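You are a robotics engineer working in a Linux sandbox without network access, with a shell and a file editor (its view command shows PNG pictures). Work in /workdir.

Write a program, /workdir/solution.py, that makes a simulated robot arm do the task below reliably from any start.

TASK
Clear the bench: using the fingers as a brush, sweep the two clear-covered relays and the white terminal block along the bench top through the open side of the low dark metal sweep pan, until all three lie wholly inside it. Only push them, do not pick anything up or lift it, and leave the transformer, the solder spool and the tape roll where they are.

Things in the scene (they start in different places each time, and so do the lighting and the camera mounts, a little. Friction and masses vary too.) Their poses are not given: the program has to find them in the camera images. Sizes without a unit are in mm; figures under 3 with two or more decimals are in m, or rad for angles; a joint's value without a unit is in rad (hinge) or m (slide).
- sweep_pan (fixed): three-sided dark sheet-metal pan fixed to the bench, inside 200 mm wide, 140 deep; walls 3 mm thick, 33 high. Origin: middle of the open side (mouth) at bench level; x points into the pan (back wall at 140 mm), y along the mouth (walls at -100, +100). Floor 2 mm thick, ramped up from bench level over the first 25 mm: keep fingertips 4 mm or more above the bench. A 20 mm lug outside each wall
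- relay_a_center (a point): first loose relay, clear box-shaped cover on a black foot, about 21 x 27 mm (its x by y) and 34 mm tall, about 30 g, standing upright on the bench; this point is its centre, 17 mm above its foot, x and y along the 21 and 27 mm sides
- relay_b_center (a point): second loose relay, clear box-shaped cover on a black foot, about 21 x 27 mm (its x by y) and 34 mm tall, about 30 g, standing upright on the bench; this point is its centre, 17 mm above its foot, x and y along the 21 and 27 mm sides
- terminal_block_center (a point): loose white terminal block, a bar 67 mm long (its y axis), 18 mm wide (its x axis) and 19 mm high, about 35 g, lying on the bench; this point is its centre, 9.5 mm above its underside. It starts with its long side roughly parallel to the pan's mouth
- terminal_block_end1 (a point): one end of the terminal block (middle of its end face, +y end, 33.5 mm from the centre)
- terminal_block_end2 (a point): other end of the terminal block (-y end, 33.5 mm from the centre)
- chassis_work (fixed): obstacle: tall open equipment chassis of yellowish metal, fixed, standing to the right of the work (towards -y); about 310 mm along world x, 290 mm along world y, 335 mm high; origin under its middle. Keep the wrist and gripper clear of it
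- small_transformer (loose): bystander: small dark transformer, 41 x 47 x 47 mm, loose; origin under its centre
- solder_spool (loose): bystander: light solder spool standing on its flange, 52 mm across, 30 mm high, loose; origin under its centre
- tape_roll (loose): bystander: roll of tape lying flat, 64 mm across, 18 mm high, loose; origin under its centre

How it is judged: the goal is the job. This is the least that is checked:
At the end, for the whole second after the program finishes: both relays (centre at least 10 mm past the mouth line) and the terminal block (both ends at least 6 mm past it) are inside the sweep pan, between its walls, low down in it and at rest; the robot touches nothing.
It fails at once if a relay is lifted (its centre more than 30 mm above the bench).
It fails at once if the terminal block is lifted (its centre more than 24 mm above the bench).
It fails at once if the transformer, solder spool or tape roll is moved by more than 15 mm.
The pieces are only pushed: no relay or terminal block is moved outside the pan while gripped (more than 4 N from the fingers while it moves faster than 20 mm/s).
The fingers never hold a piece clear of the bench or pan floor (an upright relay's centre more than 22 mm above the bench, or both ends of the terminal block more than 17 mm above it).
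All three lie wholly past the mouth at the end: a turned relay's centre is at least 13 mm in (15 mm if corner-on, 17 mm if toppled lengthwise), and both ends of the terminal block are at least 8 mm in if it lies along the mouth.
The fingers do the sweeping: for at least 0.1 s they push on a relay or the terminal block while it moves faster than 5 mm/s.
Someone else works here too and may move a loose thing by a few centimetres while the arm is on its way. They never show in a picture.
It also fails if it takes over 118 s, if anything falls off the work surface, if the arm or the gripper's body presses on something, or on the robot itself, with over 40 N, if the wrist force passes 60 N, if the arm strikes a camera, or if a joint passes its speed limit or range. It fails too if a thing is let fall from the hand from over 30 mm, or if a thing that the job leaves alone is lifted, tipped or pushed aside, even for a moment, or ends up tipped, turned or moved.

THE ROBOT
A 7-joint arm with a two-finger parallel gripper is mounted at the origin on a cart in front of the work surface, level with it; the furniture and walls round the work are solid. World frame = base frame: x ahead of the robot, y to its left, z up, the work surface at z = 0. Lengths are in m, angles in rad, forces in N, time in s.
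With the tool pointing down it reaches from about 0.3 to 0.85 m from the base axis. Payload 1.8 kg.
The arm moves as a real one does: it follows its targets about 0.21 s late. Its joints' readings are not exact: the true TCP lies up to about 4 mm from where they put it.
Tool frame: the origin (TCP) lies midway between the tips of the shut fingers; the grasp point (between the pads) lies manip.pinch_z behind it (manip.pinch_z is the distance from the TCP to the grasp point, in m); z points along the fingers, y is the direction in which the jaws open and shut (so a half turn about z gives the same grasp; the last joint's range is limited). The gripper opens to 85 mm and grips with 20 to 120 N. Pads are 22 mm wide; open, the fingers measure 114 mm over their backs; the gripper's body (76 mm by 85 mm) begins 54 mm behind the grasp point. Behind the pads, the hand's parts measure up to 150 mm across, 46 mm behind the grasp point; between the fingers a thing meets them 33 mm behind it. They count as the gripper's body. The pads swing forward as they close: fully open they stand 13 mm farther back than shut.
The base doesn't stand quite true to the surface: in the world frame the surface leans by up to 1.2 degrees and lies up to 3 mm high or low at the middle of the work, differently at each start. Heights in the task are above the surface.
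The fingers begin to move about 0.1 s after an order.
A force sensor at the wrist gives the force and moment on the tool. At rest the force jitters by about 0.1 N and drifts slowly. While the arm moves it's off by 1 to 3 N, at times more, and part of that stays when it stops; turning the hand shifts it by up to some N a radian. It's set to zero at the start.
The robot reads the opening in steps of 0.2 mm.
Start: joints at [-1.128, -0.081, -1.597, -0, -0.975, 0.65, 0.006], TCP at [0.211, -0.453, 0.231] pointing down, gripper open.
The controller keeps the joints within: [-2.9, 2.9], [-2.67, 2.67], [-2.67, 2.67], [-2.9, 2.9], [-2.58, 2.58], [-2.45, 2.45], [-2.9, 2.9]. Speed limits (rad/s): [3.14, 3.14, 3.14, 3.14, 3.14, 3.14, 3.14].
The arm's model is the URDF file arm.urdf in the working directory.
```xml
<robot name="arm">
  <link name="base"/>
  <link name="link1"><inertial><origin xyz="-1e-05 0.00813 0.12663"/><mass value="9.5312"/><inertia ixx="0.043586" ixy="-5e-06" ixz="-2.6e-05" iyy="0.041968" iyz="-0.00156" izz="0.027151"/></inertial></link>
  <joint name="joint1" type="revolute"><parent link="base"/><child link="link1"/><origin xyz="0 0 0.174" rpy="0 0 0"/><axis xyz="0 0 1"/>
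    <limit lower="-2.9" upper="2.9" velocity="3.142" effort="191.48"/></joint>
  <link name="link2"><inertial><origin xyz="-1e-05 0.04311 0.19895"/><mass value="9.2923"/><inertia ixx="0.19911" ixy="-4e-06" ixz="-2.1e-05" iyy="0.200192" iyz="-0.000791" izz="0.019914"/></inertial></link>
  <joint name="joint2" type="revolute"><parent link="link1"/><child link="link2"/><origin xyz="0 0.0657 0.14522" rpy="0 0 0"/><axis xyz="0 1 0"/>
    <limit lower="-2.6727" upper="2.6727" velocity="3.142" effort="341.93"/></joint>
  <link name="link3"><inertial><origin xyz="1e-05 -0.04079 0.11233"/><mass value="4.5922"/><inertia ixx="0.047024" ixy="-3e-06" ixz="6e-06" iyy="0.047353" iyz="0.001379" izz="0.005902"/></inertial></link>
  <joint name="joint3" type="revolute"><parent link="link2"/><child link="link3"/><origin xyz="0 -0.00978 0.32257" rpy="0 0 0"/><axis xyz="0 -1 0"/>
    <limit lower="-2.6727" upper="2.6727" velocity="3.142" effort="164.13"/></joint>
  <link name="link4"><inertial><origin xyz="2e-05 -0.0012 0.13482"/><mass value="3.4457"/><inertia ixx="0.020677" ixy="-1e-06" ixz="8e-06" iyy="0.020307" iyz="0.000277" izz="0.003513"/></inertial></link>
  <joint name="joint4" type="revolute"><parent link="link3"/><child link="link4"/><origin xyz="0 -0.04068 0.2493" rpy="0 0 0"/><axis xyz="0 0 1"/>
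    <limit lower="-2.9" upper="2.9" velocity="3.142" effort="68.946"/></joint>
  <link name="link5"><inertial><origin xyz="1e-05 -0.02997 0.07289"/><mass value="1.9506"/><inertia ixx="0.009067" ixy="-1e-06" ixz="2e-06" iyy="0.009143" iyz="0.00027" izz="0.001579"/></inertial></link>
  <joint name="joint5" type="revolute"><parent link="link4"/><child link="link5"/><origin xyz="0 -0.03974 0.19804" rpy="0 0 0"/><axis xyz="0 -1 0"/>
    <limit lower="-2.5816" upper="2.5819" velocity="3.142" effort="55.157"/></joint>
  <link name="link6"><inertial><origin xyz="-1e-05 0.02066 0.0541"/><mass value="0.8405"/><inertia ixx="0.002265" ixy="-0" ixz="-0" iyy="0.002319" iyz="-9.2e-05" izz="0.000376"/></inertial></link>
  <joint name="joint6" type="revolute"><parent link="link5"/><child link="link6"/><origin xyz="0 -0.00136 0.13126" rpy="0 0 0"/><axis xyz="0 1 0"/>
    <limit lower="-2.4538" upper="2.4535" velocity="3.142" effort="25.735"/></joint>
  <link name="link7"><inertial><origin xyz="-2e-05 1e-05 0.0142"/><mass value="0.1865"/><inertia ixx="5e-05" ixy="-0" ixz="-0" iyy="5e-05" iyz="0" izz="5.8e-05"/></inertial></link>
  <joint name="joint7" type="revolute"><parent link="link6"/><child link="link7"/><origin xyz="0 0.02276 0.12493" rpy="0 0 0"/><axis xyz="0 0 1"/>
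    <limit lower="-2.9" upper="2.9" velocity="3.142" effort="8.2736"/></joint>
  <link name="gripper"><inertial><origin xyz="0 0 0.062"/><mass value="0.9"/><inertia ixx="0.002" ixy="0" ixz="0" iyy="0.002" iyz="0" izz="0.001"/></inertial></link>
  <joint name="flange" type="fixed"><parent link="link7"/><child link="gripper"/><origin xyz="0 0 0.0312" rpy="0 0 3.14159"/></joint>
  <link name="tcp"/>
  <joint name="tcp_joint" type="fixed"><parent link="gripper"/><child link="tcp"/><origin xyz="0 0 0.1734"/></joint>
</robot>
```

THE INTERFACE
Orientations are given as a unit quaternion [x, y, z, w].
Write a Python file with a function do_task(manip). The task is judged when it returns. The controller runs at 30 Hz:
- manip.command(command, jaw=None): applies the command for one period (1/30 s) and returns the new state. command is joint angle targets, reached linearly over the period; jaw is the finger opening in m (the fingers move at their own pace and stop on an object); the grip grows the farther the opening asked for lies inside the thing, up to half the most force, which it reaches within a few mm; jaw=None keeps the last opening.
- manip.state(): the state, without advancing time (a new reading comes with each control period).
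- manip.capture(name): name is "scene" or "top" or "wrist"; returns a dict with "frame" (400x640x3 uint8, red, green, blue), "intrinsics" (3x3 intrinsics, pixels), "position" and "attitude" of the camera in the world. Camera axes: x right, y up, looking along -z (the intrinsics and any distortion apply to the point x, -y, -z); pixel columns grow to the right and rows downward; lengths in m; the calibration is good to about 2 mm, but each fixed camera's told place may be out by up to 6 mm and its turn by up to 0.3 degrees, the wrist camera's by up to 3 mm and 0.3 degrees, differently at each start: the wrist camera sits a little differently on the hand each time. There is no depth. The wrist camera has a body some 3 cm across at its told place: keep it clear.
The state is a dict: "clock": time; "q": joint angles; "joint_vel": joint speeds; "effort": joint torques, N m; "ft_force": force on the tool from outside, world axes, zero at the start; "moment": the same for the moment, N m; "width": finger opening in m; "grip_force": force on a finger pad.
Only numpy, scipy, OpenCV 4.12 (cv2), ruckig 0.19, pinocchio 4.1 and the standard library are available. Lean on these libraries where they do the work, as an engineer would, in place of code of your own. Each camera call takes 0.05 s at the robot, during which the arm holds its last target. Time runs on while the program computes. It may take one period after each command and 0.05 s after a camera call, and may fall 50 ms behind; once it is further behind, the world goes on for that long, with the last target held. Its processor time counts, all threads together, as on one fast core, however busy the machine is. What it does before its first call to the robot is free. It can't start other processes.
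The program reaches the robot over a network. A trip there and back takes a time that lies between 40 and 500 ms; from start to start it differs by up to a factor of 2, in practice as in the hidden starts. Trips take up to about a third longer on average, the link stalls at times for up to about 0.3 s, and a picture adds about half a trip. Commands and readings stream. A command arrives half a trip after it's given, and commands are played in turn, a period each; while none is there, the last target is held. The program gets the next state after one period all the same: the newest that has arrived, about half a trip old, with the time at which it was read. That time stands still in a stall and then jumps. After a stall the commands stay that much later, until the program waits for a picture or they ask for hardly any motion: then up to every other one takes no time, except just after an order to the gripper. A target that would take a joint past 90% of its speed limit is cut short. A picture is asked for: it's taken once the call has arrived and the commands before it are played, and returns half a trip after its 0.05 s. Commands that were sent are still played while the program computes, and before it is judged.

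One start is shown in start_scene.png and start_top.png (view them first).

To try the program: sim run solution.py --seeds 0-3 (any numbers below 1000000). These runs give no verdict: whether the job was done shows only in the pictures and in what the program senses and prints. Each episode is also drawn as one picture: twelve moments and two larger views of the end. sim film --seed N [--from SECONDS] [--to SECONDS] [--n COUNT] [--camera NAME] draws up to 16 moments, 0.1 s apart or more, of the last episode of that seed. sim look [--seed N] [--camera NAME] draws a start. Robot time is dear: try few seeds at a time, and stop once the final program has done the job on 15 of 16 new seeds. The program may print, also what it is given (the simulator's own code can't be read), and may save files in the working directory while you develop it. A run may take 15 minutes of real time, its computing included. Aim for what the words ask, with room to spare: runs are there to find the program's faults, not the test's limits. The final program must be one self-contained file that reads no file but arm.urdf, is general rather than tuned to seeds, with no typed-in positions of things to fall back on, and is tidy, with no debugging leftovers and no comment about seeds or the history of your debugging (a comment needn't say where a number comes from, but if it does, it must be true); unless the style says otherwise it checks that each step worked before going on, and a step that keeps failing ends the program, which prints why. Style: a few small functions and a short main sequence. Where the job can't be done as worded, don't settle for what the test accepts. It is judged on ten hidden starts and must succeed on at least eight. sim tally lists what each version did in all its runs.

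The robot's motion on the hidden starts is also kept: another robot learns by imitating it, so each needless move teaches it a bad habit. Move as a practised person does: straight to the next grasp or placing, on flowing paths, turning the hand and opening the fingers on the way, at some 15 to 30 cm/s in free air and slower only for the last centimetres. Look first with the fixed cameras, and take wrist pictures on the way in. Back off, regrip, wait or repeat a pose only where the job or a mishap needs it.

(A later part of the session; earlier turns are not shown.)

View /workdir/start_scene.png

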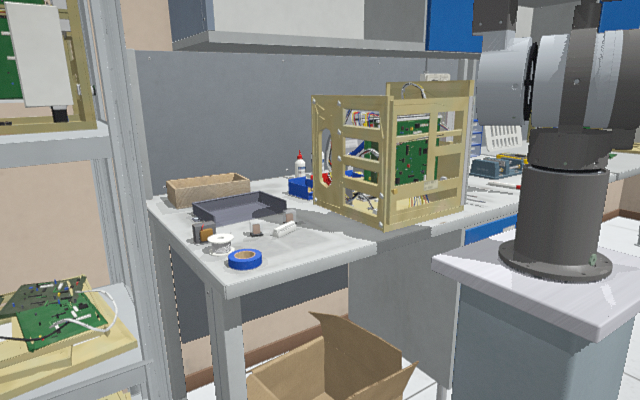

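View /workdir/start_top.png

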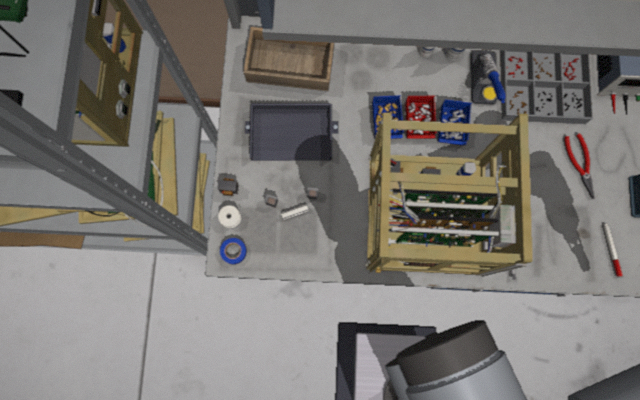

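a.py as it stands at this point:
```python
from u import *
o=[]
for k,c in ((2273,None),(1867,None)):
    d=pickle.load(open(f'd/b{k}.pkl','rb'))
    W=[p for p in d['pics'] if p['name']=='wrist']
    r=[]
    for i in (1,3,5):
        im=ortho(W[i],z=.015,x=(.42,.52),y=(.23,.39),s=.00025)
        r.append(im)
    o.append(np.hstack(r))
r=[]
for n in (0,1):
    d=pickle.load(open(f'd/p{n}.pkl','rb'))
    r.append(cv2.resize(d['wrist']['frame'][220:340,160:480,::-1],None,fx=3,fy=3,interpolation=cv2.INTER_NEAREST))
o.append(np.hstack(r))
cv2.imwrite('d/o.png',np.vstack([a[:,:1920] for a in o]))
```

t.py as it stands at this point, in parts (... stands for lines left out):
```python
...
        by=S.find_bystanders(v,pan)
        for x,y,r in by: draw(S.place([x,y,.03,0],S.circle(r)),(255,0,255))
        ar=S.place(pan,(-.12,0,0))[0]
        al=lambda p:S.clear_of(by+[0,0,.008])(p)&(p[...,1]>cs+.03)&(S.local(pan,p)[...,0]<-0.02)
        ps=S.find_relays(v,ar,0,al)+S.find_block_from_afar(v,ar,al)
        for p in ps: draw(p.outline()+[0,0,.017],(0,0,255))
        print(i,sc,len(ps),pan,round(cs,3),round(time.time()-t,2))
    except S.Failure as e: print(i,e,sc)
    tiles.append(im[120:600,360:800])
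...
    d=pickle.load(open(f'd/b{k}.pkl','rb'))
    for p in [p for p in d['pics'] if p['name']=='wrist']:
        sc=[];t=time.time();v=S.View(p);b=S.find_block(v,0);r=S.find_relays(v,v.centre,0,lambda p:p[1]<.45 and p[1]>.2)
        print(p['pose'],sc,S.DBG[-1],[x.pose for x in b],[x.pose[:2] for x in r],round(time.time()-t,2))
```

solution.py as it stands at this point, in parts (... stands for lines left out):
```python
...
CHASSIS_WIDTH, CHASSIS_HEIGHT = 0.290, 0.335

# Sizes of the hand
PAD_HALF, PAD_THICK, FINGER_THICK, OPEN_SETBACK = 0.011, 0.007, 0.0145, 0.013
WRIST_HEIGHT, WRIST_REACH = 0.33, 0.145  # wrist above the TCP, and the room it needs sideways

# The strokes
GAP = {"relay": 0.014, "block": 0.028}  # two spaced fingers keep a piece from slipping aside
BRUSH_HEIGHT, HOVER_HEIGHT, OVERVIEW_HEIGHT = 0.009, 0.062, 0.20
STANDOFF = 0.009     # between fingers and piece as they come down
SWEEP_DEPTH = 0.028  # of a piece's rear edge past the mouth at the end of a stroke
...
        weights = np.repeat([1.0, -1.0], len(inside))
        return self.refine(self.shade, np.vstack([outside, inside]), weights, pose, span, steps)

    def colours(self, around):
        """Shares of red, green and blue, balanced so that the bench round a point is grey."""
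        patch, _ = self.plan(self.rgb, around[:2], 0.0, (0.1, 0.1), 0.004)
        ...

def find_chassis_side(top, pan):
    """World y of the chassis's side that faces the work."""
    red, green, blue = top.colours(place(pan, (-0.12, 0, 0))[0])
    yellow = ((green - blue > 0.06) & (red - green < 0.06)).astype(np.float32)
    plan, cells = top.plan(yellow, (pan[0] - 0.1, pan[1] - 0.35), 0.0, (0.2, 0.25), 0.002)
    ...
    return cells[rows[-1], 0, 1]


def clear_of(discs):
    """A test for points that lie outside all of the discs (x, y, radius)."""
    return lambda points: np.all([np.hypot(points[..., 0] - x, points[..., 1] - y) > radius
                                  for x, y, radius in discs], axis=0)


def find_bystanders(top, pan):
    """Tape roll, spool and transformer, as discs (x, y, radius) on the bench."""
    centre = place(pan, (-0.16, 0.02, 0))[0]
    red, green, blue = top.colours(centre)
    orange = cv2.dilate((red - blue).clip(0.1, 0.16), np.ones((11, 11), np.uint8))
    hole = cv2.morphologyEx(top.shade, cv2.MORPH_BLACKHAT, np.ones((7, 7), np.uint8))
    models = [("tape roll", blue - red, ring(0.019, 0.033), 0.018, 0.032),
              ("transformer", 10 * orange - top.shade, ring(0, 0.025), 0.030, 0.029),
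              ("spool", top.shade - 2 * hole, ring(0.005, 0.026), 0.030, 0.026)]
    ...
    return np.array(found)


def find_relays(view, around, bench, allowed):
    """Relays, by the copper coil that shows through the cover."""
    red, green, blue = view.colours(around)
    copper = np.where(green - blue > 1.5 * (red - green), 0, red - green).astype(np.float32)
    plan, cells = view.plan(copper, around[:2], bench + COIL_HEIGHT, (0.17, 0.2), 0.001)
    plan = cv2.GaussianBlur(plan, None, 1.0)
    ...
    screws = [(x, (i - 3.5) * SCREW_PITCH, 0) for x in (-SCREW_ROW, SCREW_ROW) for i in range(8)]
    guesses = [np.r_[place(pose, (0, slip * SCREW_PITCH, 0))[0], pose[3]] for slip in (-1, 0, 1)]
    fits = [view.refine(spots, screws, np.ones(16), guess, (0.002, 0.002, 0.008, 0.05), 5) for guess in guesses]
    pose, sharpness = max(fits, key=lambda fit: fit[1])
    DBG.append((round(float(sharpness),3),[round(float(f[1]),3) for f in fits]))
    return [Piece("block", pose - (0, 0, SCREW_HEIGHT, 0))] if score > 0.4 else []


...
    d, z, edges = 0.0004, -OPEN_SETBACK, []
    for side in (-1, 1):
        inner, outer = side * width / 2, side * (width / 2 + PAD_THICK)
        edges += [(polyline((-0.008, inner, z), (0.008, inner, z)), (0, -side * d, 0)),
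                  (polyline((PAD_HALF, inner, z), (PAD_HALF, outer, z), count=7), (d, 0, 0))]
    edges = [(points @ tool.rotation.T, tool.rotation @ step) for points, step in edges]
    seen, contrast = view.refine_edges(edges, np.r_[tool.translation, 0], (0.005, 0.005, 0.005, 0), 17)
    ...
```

```bash
cd /workdir; python3 - <<'E'
s=open('solution.py').read()
a=s.index("    def colours(self");b=s.index("def bar(")
s=s[:a]+'''    def shows(self, point):
        """Whether a point is well inside a wrist picture and ahead of the fingers."""
        column, row = self.project(point)
        return 20 < column < self.rgb.shape[1] - 20 and 15 < row < 0.6 * self.rgb.shape[0]

    def colours(self):
        """Shares of red, green and blue, balanced so that the pale surfaces are grey."""
        pixels = self.rgb[::4, ::4].reshape(-1, 3)
        peak = pixels.max(axis=1)
        white = np.median(pixels[(peak > 80) & (peak < 252) & (np.ptp(pixels, axis=1) < 0.15 * peak)], axis=0)
        rgb = self.rgb * (white.mean() / white)
        return cv2.split(rgb / (rgb.sum(axis=2, keepdims=True) + 30))


'''+s[b:]
s=s.replace("top.colours(place(pan, (-0.12, 0, 0))[0])","top.colours()").replace("top.colours(centre)","top.colours()").replace("view.colours(around)","view.colours()")
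a=s.index("    models = [");b=s.index("def find_relays")
s=s[:a]+'''    models = [("tape roll", blue - red, ring(0.019, 0.033), 0.039, 0.018, 0.032),
              ("transformer", 10 * orange - top.shade, ring(0, 0.025), 0.036, 0.030, 0.030),
              ("spool", hole, ring(0, 0.0055), 0.020, 0.030, 0.026)]
    found = []
    for name, image, shape, size, z, radius in models:
        pose, score = top.search(image, shape, size, centre[:2], z, (0.13, 0.19), 0.002,
                                 allowed=clear_of(found, 0.015))
        if score < 0.5:
            raise Failure(f"the {name} is not in the top picture")
        found.append((*pose[:2], radius))
    return np.array(found)


'''+s[b:]
a=s.index("def clear_of");b=s.index("def find_bystanders")
s=s[:a]+'''def clear_of(discs, margin):
    """A test for points that lie at least margin outside all of the discs (x, y, radius)."""
    x, y, radius = np.reshape(discs, (-1, 3)).T
    return lambda points: np.all(np.hypot(points[..., :1] - x, points[..., 1:2] - y) > radius + margin, axis=-1)


'''+s[b:]
s=s.replace("green - blue > 1.5 * (red - green)","green - blue > 0.9 * (red - green)")
s=s.replace('''    DBG.append((round(float(sharpness),3),[round(float(f[1]),3) for f in fits]))
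''','').replace("pose, sharpness = max","pose, _ = max").replace("DBG=[]\n","")
s=s.replace('''        edges += [(polyline((-0.008, inner, z), (0.008, inner, z)), (0, -side * d, 0)),
                  (polyline((PAD_HALF, inner, z), (PAD_HALF, outer, z), count=7), (d, 0, 0))]''','''        edges += [(polyline((-TIP_HALF, inner, z), (TIP_HALF, inner, z)), (0, -side * d, 0)),
                  (polyline((TIP_HALF, inner, z), (TIP_HALF, outer, z), count=7), (d, 0, 0))]''')
s=s.replace("PAD_HALF, PAD_THICK, FINGER_THICK, OPEN_SETBACK = 0.011, 0.007, 0.0145, 0.013","PAD_HALF, TIP_HALF, PAD_THICK, FINGER_THICK, OPEN_SETBACK = 0.011, 0.0078, 0.007, 0.0145, 0.013")
s+='''

# ---------------------------------------------------------------- what is where

class Scene:
    """The layout of the bench: surveyed from above, then kept up to date from the wrist."""

    def __init__(self, top):
        self.pan = find_pan(top)
        self.chassis_side = find_chassis_side(top, self.pan)
        self.bystanders = find_bystanders(top, self.pan)
        self.heights = []
        self.middle = place(self.pan, (-0.12, 0, 0))[0]
        relays = find_relays(top, self.middle, 0.0, self.may_hold_piece)
        self.pieces = relays + find_block_from_afar(
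            top, self.middle, lambda points: self.may_hold_piece(points) & (local(self.pan, points)[..., 0] < -0.02))

    @property
    def bench(self):
        return float(np.mean(self.heights)) if self.heights else 0.0

    def may_hold_piece(self, points):
        return (clear_of(self.bystanders, 0.008)(points) & (points[..., 1] > self.chassis_side + 0.02)
                & (local(self.pan, points)[..., 0] < PAN_DEPTH))

    def outside(self):
        """The pieces that do not yet lie well inside the pan."""
        def inside(piece):
            x, y = local(self.pan, piece.outline()).T
            return x.min() > SAFE_DEPTH and abs(y.mean()) < PAN_HALF
        return [piece for piece in self.pieces if not inside(piece)]

    def update(self, view):
        """Take in a wrist picture; returns the pieces that it shows."""
        seen, shifts = [], []
        relays = find_relays(view, view.centre, self.bench, self.may_hold_piece)
        for kind, sightings in ("relay", relays), ("block", find_block(view, self.bench)):
            sightings = [new for new in sightings if view.shows(new.pose[:3] + (0, 0, COIL_HEIGHT))]
            known = [piece for piece in self.pieces if piece.kind == kind]
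            pairs = min((list(zip(olds, news)) for olds in permutations(known) for news in permutations(sightings)),
                        key=lambda pairs: sum(np.linalg.norm((old.pose - new.pose)[:2]) for old, new in pairs))
            for old, new in pairs:
                shifts.append((new.pose - old.pose)[:2])
                old.pose = new.pose
                seen.append(old)
            unknown = [new for new in sightings if all(new is not paired for _, paired in pairs)]
            self.pieces += unknown
            seen += unknown
        if not self.registered and shifts:
            self.register(shifts)
        for piece in self.outside():
            if piece.kind == "block" and piece in seen and view.centre[2] < 0.24:
                self.heights.append(piece.pose[2])
        return seen

    registered = False

    def register(self, shifts):
        """Take out the top camera's offset, which is the shift that the unmoved pieces share."""
        shifts = [shift for shift in shifts if np.linalg.norm(shift) < 0.02]
        shift = np.median(shifts + [(0, 0)] * (1 - len(shifts) % 2), axis=0)
        self.pan[:2] += shift
        self.bystanders[:, :2] += shift
        self.chassis_side += shift[1]
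        self.registered = True

    def hand(self, xy, height, yaw):
        """A hand pose (x, y, z, yaw, lean); beside the chassis the wrist leans away from it."""
        lean = np.clip((self.chassis_side + WRIST_REACH - xy[1]) / WRIST_HEIGHT, 0, 0.2)
        return np.array([xy[0], xy[1], self.bench + height + 0.015 * lean, yaw, lean])


# ---------------------------------------------------------------- choosing a stroke

@dataclass
class Stroke:
    piece: Piece
    start: np.ndarray  # of the TCP
    end: np.ndarray
    goal: np.ndarray   # of the piece
    heading: float
    room: float        # to the bystanders and the pan's walls
    cost: float


def lanes(scene):
    """Where across the pan each piece should end up: side by side, in their present order."""
    order = sorted(scene.pieces, key=lambda piece: local(scene.pan, piece.pose)[1])
    widths = np.array([0.076 if piece.kind == "block" else 0.046 for piece in order])
    return dict(zip(order, np.cumsum(widths) - widths / 2 - widths.sum() / 2))


def rate_stroke(scene, piece, lane):
    """The straight stroke that takes a piece to a lane, costed by how near it comes to things."""
    half_depth, half_width = (BLOCK_WIDTH / 2, BLOCK_LENGTH / 2) if piece.kind == "block" else (0.012, RELAY_RADIUS)
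    x, y = local(scene.pan, piece.pose)
    slant = np.arctan2(lane - y, max(SWEEP_DEPTH + half_depth - x, 0.02))
    depth = max(SWEEP_DEPTH + half_depth + half_width * abs(np.sin(slant)), x + 0.02)
    goal = place(scene.pan, (depth, lane, 0))[0, :2]
    way = goal - piece.pose[:2]
    length, heading = np.linalg.norm(way), np.arctan2(way[1], way[0])
    frame = np.r_[piece.pose[:3], heading]

    brush = GAP[piece.kind] / 2 + FINGER_THICK
    own = local(frame, piece.outline())
    start = own[np.abs(own[:, 1]) < brush, 0].min() - STANDOFF - PAD_HALF
    end = length - half_depth - PAD_HALF

    def room(points):
        points = local(frame, points)
        return min(box_distance(points, start - PAD_HALF, end + PAD_HALF, brush),
                   box_distance(points, 0, length + half_depth, half_width))

    def squeeze(distance, wanted):
        return max(0.0, 1 - distance / wanted)

    others = np.vstack([other.outline() for other in scene.pieces if other is not piece])
    bystanders = room(np.vstack([circle(radius) + (x, y, 0) for x, y, radius in scene.bystanders]))
    walls = room(place(scene.pan, polyline((0, PAN_HALF, 0), (PAN_DEPTH, PAN_HALF, 0),
                                           (PAN_DEPTH, -PAN_HALF, 0), (0, -PAN_HALF, 0), count=30)))
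    landing = box_distance(local(frame, others), start - PAD_HALF, start + PAD_HALF, brush)
    cost = (0.5 * abs(slant) + 8 * abs(lane - lanes(scene)[piece])
            + 6 * squeeze(bystanders, 0.025) ** 2 + 6 * squeeze(walls, 0.016) ** 2
            + 3 * squeeze(landing, 0.006) ** 2 + 0.25 * squeeze(room(others), 0.004))
    ends = place(frame, [(start, 0, 0), (end, 0, 0)])[:, :2]
    return Stroke(piece, *ends, goal, heading, min(bystanders, walls), cost)


def choose_stroke(scene, pieces, hand):
    """The best stroke for any of the pieces, with a liking for one that starts near the hand."""
    strokes = [rate_stroke(scene, piece, lane) for piece in pieces for lane in np.linspace(-0.07, 0.07, 29)]
    strokes = [stroke for stroke in strokes if stroke.room > 0]
    if not strokes:
        raise Failure("every stroke would hit a bystander or a wall of the pan")
    return min(strokes, key=lambda stroke: stroke.cost + 3 * np.linalg.norm(stroke.start - hand[:2]))


# ---------------------------------------------------------------- the arm

class Arm:
    """Smooth Cartesian moves of the hand, and pictures from the camera on it."""

    MOVING = [0, 1, 2, 3, 4, 6]  # the spare joint keeps its angle

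    def __init__(self, manip):
        self.model = pin.buildModelFromUrdf("arm.urdf")
        self.data = self.model.createData()
        self.tcp = self.model.getFrameId("tcp")
        self.manip = manip
        self.q = np.array(manip.state()["q"])
        tool = self.tool(self.q)
        self.pose = np.r_[tool.translation, np.arctan2(tool.rotation[1, 0], tool.rotation[0, 0]), 0.0]
        self.mount = np.zeros(3)

    def tool(self, q):
        pin.framesForwardKinematics(self.model, self.data, np.asarray(q))
        return self.data.oMf[self.tcp].copy()

    def solve(self, pose):
        """Joint angles for a hand pose close to the present one."""
        wanted = Rotation.from_euler("xzx", [np.pi, pose[3], -pose[4]]).as_matrix()
        q = self.q.copy()
        for _ in range(3):
            tool = self.tool(q)
            error = np.r_[pose[:3] - tool.translation, pin.log3(wanted @ tool.rotation.T)]
            jacobian = pin.computeFrameJacobian(self.model, self.data, q, self.tcp, pin.LOCAL_WORLD_ALIGNED)
            q[self.MOVING] += np.linalg.lstsq(jacobian[:, self.MOVING], error, rcond=None)[0]
        if np.abs(q - self.q).max() > 2.5 / RATE:
            raise Failure("the arm cannot follow the path")
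        return q

    def glide(self, legs, blend, jaw=None, guarded=True):
        """Flow through (pose, speed) legs, rounded off over blend seconds; False if it met something."""
        path = [self.pose]
        for pose, speed in legs:
            change = pose - path[-1]
            duration = max(np.linalg.norm(change[:3]) / speed, np.abs(change[3:]).max() / 1.2)
            path.extend(np.linspace(path[-1], pose, int(np.ceil(duration * RATE)) + 1)[1:])
        window = np.hanning(int(blend * RATE) + 2)[1:-1]
        path = np.pad(path, ((len(window) - 1,) * 2, (0, 0)), "edge")
        path = np.column_stack([np.convolve(axis, window / window.sum(), "valid") for axis in path.T])
        at_rest = np.array(self.manip.state()["ft_force"])
        for tick, self.pose in enumerate(path):
            self.q = self.solve(self.pose)
            state = self.manip.command(self.q, jaw if tick >= len(window) - 1 else None)
            if guarded and np.linalg.norm(state["ft_force"] - at_rest) > FORCE_LIMIT:
                return False
        return True

    def calibrate_camera(self):
        view, state = self.look(), self.manip.state()
        tool = self.tool(state["q"])
        self.mount = mount_error(view, tool, state["width"])

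    def look(self):
        return View(self.manip.capture("wrist"), self.tool(self.q).rotation @ self.mount)


# ---------------------------------------------------------------- the steps

def travel(arm, legs, blend=0.5, jaw=None):
    if not arm.glide(legs, blend, jaw):
        raise Failure("the hand met something in free air")


def draw_back(arm, scene):
    """The leg that takes lowered fingers back from a piece and up; none if they are up already."""
    if arm.pose[2] > scene.bench + CLEAR_HEIGHT - 0.005:
        return []
    return [(scene.hand(place(arm.pose[:4], (-0.04, 0, 0))[0], CLEAR_HEIGHT, arm.pose[3]), NEAR_SPEED)]


def overview_pose(scene):
    return scene.hand(place(scene.pan, (-0.10, 0, 0))[0], OVERVIEW_HEIGHT, scene.pan[3])


def come_in(arm, scene):
    """Fly over the chassis to just behind the pieces, and look at them from there."""
    goal, gap = overview_pose(scene), GAP["relay"]
    if len(scene.pieces) == 3:
        stroke = choose_stroke(scene, scene.pieces, np.array([scene.middle[0], scene.chassis_side]))
        rear = min(local(np.r_[stroke.start, 0, stroke.heading], piece.pose)[0] for piece in scene.pieces)
        xy = place(np.r_[stroke.start, 0, stroke.heading], (min(0.0, rear - 0.025), 0, 0))[0]
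        goal, gap = scene.hand(xy, HOVER_HEIGHT + 0.005, stroke.heading), GAP[stroke.piece.kind]
    legs = []
    for y in scene.chassis_side - CHASSIS_WIDTH - 0.12, scene.chassis_side + 0.11:
        pose = arm.pose + (goal - arm.pose) * min(1.0, (y - arm.pose[1]) / (goal[1] - arm.pose[1]))
        legs.append((np.array([pose[0], y, CHASSIS_HEIGHT + 0.055, pose[3], 0.0]), AIR_SPEED))
    travel(arm, legs + [(goal, AIR_SPEED)], 0.9, gap)
    seen = scene.update(arm.look())
    return seen if len(scene.pieces) == 3 else search_from_above(arm, scene)


def search_from_above(arm, scene):
    """Rise until the pan and the bench before it are both in view, and find all three pieces."""
    travel(arm, draw_back(arm, scene) + [(overview_pose(scene), AIR_SPEED)])
    if len(scene.update(arm.look())) < 3:
        raise Failure("the three pieces are not all to be seen")
    return []


def aim(arm, scene, seen):
    """The next stroke, for a piece that has just been seen from close above."""
    for _ in range(3):
        if not scene.heights:
            pending = [piece for piece in scene.pieces if piece.kind == "block"]
        else:
            pending = scene.outside()
            ready = [piece for piece in pending if piece in seen]
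            stroke = choose_stroke(scene, pending, arm.pose)
            if stroke.piece in ready:
                return stroke
        stroke = choose_stroke(scene, pending, arm.pose)
        behind = place(np.r_[stroke.start, 0, stroke.heading], (-0.005, 0, 0))[0]
        above = scene.hand(behind, HOVER_HEIGHT, stroke.heading)
        travel(arm, draw_back(arm, scene) + [(above, AIR_SPEED - 0.04)], jaw=GAP[stroke.piece.kind])
        seen = scene.update(arm.look())
        if stroke.piece not in seen:
            seen = search_from_above(arm, scene)
    raise Failure("a piece keeps going out of sight")


def sweep(arm, scene, stroke):
    """Come down behind the piece, brush it into the pan and see where it has got to."""
    legs = [(scene.hand(stroke.start, CLEAR_HEIGHT, stroke.heading), NEAR_SPEED),
            (scene.hand(stroke.start, BRUSH_HEIGHT, stroke.heading), 0.13),
            (scene.hand(stroke.end, BRUSH_HEIGHT + PAN_FLOOR, stroke.heading), SWEEP_SPEED)]
    if not arm.glide(legs, 0.4, GAP[stroke.piece.kind]):
        print(f"the fingers met resistance while sweeping a {stroke.piece.kind}")
        arm.glide(draw_back(arm, scene), 0.3, guarded=False)
        search_from_above(arm, scene)
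        return
    stroke.piece.pose[:2] = stroke.goal
    if stroke.piece not in scene.update(arm.look()):
        search_from_above(arm, scene)


def clear_bench(arm):
    scene = Scene(View(arm.manip.capture("top")))
    arm.calibrate_camera()
    seen = come_in(arm, scene)
    for _ in range(MAX_STROKES):
        sweep(arm, scene, aim(arm, scene, seen))
        seen = []
        if not scene.outside():
            travel(arm, draw_back(arm, scene))
            return
    raise Failure(f"a piece is still outside the pan after {MAX_STROKES} strokes")


def do_task(manip):
    cv2.setNumThreads(1)
    try:
        clear_bench(Arm(manip))
        print("all three pieces are in the pan")
    except Failure as failure:
        print(f"stopped: {failure}")
'''
s=s.replace("BRUSH_HEIGHT, HOVER_HEIGHT, OVERVIEW_HEIGHT = 0.009, 0.062, 0.20","BRUSH_HEIGHT, CLEAR_HEIGHT, HOVER_HEIGHT, OVERVIEW_HEIGHT = 0.008, 0.052, 0.060, 0.20")
open('solution.py','w').write(s)
s=open('t.py').read()
s=s.replace("S.DBG[-1],","").replace("S.clear_of(by+[0,0,.008])","S.clear_of(by,.008)")
s=s.replace("        print(i,sc","""        E=S.Scene(v);hand=np.array([E.middle[0],E.chassis_side]);txt=[]
        while E.outside():
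            t1=time.time();k=S.choose_stroke(E,E.outside(),hand);t1=time.time()-t1
            w=S.GAP[k.piece.kind]/2+.0145;f=np.r_[k.start,.01,k.heading];L=np.linalg.norm(k.end-k.start)
            draw(S.place(f,[(-.011,w,0),(.011,w,0),(.011,-w,0),(-.011,-w,0)]),(255,255,0));draw(S.place(f,[(0,0,0),(L,0,0)]),(0,255,255))
            k.piece.pose=np.r_[k.goal,0,k.heading];draw(k.piece.outline()+[0,0,.017],(0,255,255));hand=k.end
            cv2.putText(im,str(len(txt)),tuple((v.project(np.r_[k.start,0])*2+[-4,24]).astype(int)),0,.5,(0,0,0));txt.append((round(k.cost,1).item(),round(k.room*1e3),round(np.degrees(k.heading))))
        print(txt,round(t1,3),end=' ')
        print(i,sc[:5]""").replace("sc[:5],len(ps),pan,round(cs,3)","sc[:5],len(ps)")
open('t.py','w').write(s)
E
python3 t.py
```

View /workdir/d/m0.png

View /workdir/d/m1.png

```text
[(0.0, 20, 2), (0.0, 19, 4), (0.0, 64, 4)] 0.013 0 [0.88, 0.85, 0.82, 0.84, 0.66] 3 0.29
[(0.2, 23, 1), (0.5, 21, -2), (1.1, 62, 31)] 0.013 1 [0.86, 0.85, 0.82, 0.84, 0.7] 3 0.26
[(0.0, 18, 1), (0.0, 65, 3), (0.0, 19, -3)] 0.013 2 [0.84, 0.84, 0.8, 0.87, 0.64] 3 0.26
[(0.0, 16, -1), (0.6, 40, -14), (1.2, 53, 23)] 0.013 3 [0.88, 0.85, 0.82, 0.8, 0.75] 3 0.26
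[(0.1, 15, 5), (0.0, 64, 3), (0.1, 19, 1)] 0.013 4 [0.83, 0.85, 0.83, 0.84, 0.62] 3 0.26
[(0.1, 15, 4), (0.0, 64, -4), (0.5, 18, -7)] 0.013 5 [0.83, 0.83, 0.83, 0.84, 0.59] 3 0.26
[(0.1, 16, 5), (0.1, 66, 8), (1.2, 14, -5)] 0.013 6 [0.88, 0.84, 0.84, 0.84, 0.57] 3 0.26
[(0.1, 20, 5), (0.8, 14, 7), (0.2, 60, 15)] 0.013 7 [0.84, 0.84, 0.81, 0.83, 0.7] 3 0.26
[(0.2, 16, 27), (0.0, 20, 15), (0.3, 60, 18)] 0.013 8 [0.87, 0.85, 0.83, 0.83, 0.64] 3 0.26
[(0.1, 20, -8), (0.1, 66, -9), (1.6, 13, -13)] 0.013 9 [0.75, 0.85, 0.81, 0.85, 0.69] 3 0.26
[(0.2, 16, 10), (0.0, 19, -3), (0.1, 60, 3)] 0.013 10 [0.86, 0.82, 0.84, 0.78, 0.76] 3 0.26
[(0.0, 18, -6), (0.3, 45, 5), (0.8, 16, 3)] 0.013 11 [0.81, 0.84, 0.8, 0.84, 0.51] 3 0.26
[(0.2, 17, 8), (0.1, 61, 3), (0.2, 16, 6)] 0.013 12 [0.83, 0.84, 0.84, 0.85, 0.66] 3 0.26
[(0.0, 17, 1), (0.0, 65, -6), (0.0, 21, 0)] 0.013 13 [0.87, 0.83, 0.82, 0.82, 0.75] 3 0.26
[(0.0, 20, 7), (0.0, 64, 7), (0.1, 17, -2)] 0.013 14 [0.9, 0.85, 0.83, 0.8, 0.75] 3 0.26
[(0.2, 27, 16), (0.1, 61, 3)] 0.011 15 [0.87, 0.84, 0.83, 0.81, 0.45] 2 0.22
[(0.1, 15, 5), (0.0, 65, -2), (0.0, 18, -1)] 0.013 16 [0.84, 0.84, 0.83, 0.84, 0.72] 3 0.26
[(0.1, 61, 1), (0.2, 14, -2), (0.3, 19, -6)] 0.013 17 [0.87, 0.84, 0.83, 0.84, 0.73] 3 0.26
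[(0.1, 60, 3), (0.1, 15, -3), (0.1, 16, 1)] 0.013 18 [0.89, 0.84, 0.83, 0.84, 0.71] 3 0.26
[(0.1, 16, 4), (0.1, 62, 1), (0.1, 20, 3)] 0.013 19 [0.9, 0.82, 0.83, 0.82, 0.74] 3 0.26
[(0.2, 15, 15), (0.1, 61, 14), (0.1, 20, 8)] 0.013 20 [0.77, 0.82, 0.77, 0.82, 0.72] 3 0.26
[(0.1, 21, 5), (0.4, 15, 2), (0.2, 60, 9)] 0.013 21 [0.84, 0.83, 0.84, 0.83, 0.69] 3 0.26
[(0.1, 21, -7), (0.2, 16, -9), (0.1, 61, -9)] 0.013 22 [0.86, 0.84, 0.83, 0.84, 0.59] 3 0.27
[(0.1, 62, -1), (0.0, 17, -4), (0.1, 20, -1)] 0.013 23 [0.85, 0.85, 0.81, 0.84, 0.48] 3 0.26
[(0.1, 17, 7), (0.1, 61, 7), (0.5, 18, -5)] 0.013 24 [0.79, 0.84, 0.83, 0.87, 0.54] 3 0.26
[(0.0, 18, 2), (0.0, 64, 2), (0.1, 17, -10)] 0.013 25 [0.81, 0.83, 0.81, 0.87, 0.66] 3 0.26
[(0.2, 61, 1), (0.1, 20, -4), (0.2, 15, -4)] 0.013 26 [0.88, 0.83, 0.83, 0.84, 0.7] 3 0.26
[(0.1, 23, -3), (0.0, 65, -5), (0.3, 14, -3)] 0.013 27 [0.84, 0.85, 0.82, 0.83, 0.63] 3 0.26
[(0.2, 16, 16), (0.3, 36, 0), (1.1, 75, 7)] 0.013 28 [0.83, 0.86, 0.82, 0.86, 0.73] 3 0.26
[(0.1, 17, 5), (0.0, 18, -4), (0.0, 63, 1)] 0.013 29 [0.88, 0.84, 0.83, 0.79, 0.75] 3 0.26
[(0.0, 19, -2), (0.0, 18, -3), (0.1, 65, -5)] 0.013 30 [0.88, 0.84, 0.79, 0.85, 0.52] 3 0.26
[(0.1, 15, 13), (0.1, 65, 12), (0.0, 18, 5)] 0.013 31 [0.67, 0.86, 0.81, 0.87, 0.68] 3 0.26
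[(0.0, 19, 7), (0.0, 63, 3), (0.0, 16, 4)] 0.013 32 [0.79, 0.84, 0.84, 0.8, 0.62] 3 0.26
[(0.3, 15, 8), (0.1, 20, -2), (0.4, 61, 3)] 0.013 33 [0.81, 0.84, 0.81, 0.83, 0.7] 3 0.26
[(0.0, 17, 7), (0.7, 29, -6), (0.8, 56, -6)] 0.013 34 [0.87, 0.83, 0.83, 0.84, 0.49] 3 0.26
[(0.0, 19, 5), (0.4, 14, -7), (0.4, 60, -11)] 0.013 35 [0.88, 0.83, 0.84, 0.85, 0.5] 3 0.26
[0.001  0.     0.0016] 0.03729724884033203
[-0.0012  0.0009 -0.0019] 0.03323173522949219
[0.42 0.33 0.22 0.  ] [0.49] [array([ 0.451 ,  0.328 ,  0.0005, -0.0318])] [array([0.435 , 0.4063]), array([0.4337, 0.2768])] 0.07
[0.42 0.33 0.22 0.  ] [0.53] [array([ 0.4507,  0.3281, -0.0075, -0.0349])] [array([0.4351, 0.4065]), array([0.4338, 0.277 ])] 0.07
[0.46 0.33 0.13 0.  ] [0.54] [array([ 0.452 ,  0.328 ,  0.    , -0.0318])] [array([0.4357, 0.4063]), array([0.4345, 0.2773])] 0.07
[0.46 0.33 0.13 0.  ] [0.51] [array([ 0.4518,  0.3448, -0.003 , -0.038 ])] [array([0.4359, 0.4062]), array([0.4345, 0.2774])] 0.07
[0.4  0.33 0.06 0.  ] [0.64] [array([ 0.4526,  0.3278,  0.    , -0.0349])] [array([0.4359, 0.406 ]), array([0.4345, 0.2771])] 0.07
[0.4  0.33 0.06 0.  ] [0.67] [array([ 0.4526,  0.3277, -0.0005, -0.038 ])] [array([0.4359, 0.4061]), array([0.4344, 0.277 ])] 0.07
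[0.55 0.33 0.06 0.  ] [0.28] [] [] 0.07
[0.55 0.33 0.06 0.  ] [0.28] [] [] 0.07
[0.42 0.33 0.22 0.  ] [0.57] [array([ 0.4533,  0.2799, -0.009 ,  0.1078])] [array([0.4424, 0.4001]), array([0.4299, 0.3394])] 0.07
[0.42 0.33 0.22 0.  ] [0.49] [array([ 0.4535,  0.2707, -0.015 ,  0.1203])] [array([0.4423, 0.4002]), array([0.43  , 0.3393])] 0.07
[0.46 0.33 0.13 0.  ] [0.37] [] [array([0.4429, 0.4002]), array([0.4489, 0.3451])] 0.07
[0.46 0.33 0.13 0.  ] [0.65] [array([ 0.4547,  0.2816, -0.0005,  0.1016])] [array([0.4427, 0.4004]), array([0.4487, 0.3451])] 0.07
[0.4  0.33 0.06 0.  ] [0.69] [array([ 0.4546,  0.2812, -0.002 ,  0.1078])] [array([0.4428, 0.4003]), array([0.4483, 0.3453])] 0.07
[0.4  0.33 0.06 0.  ] [0.7] [array([ 0.4549,  0.2814, -0.0015,  0.1016])] [array([0.4429, 0.4005]), array([0.4486, 0.3453])] 0.07
[0.55 0.33 0.06 0.  ] [0.31] [] [array([0.4557, 0.3452])] 0.07
[0.55 0.33 0.06 0.  ] [0.29] [] [array([0.4577, 0.345 ])] 0.07
```

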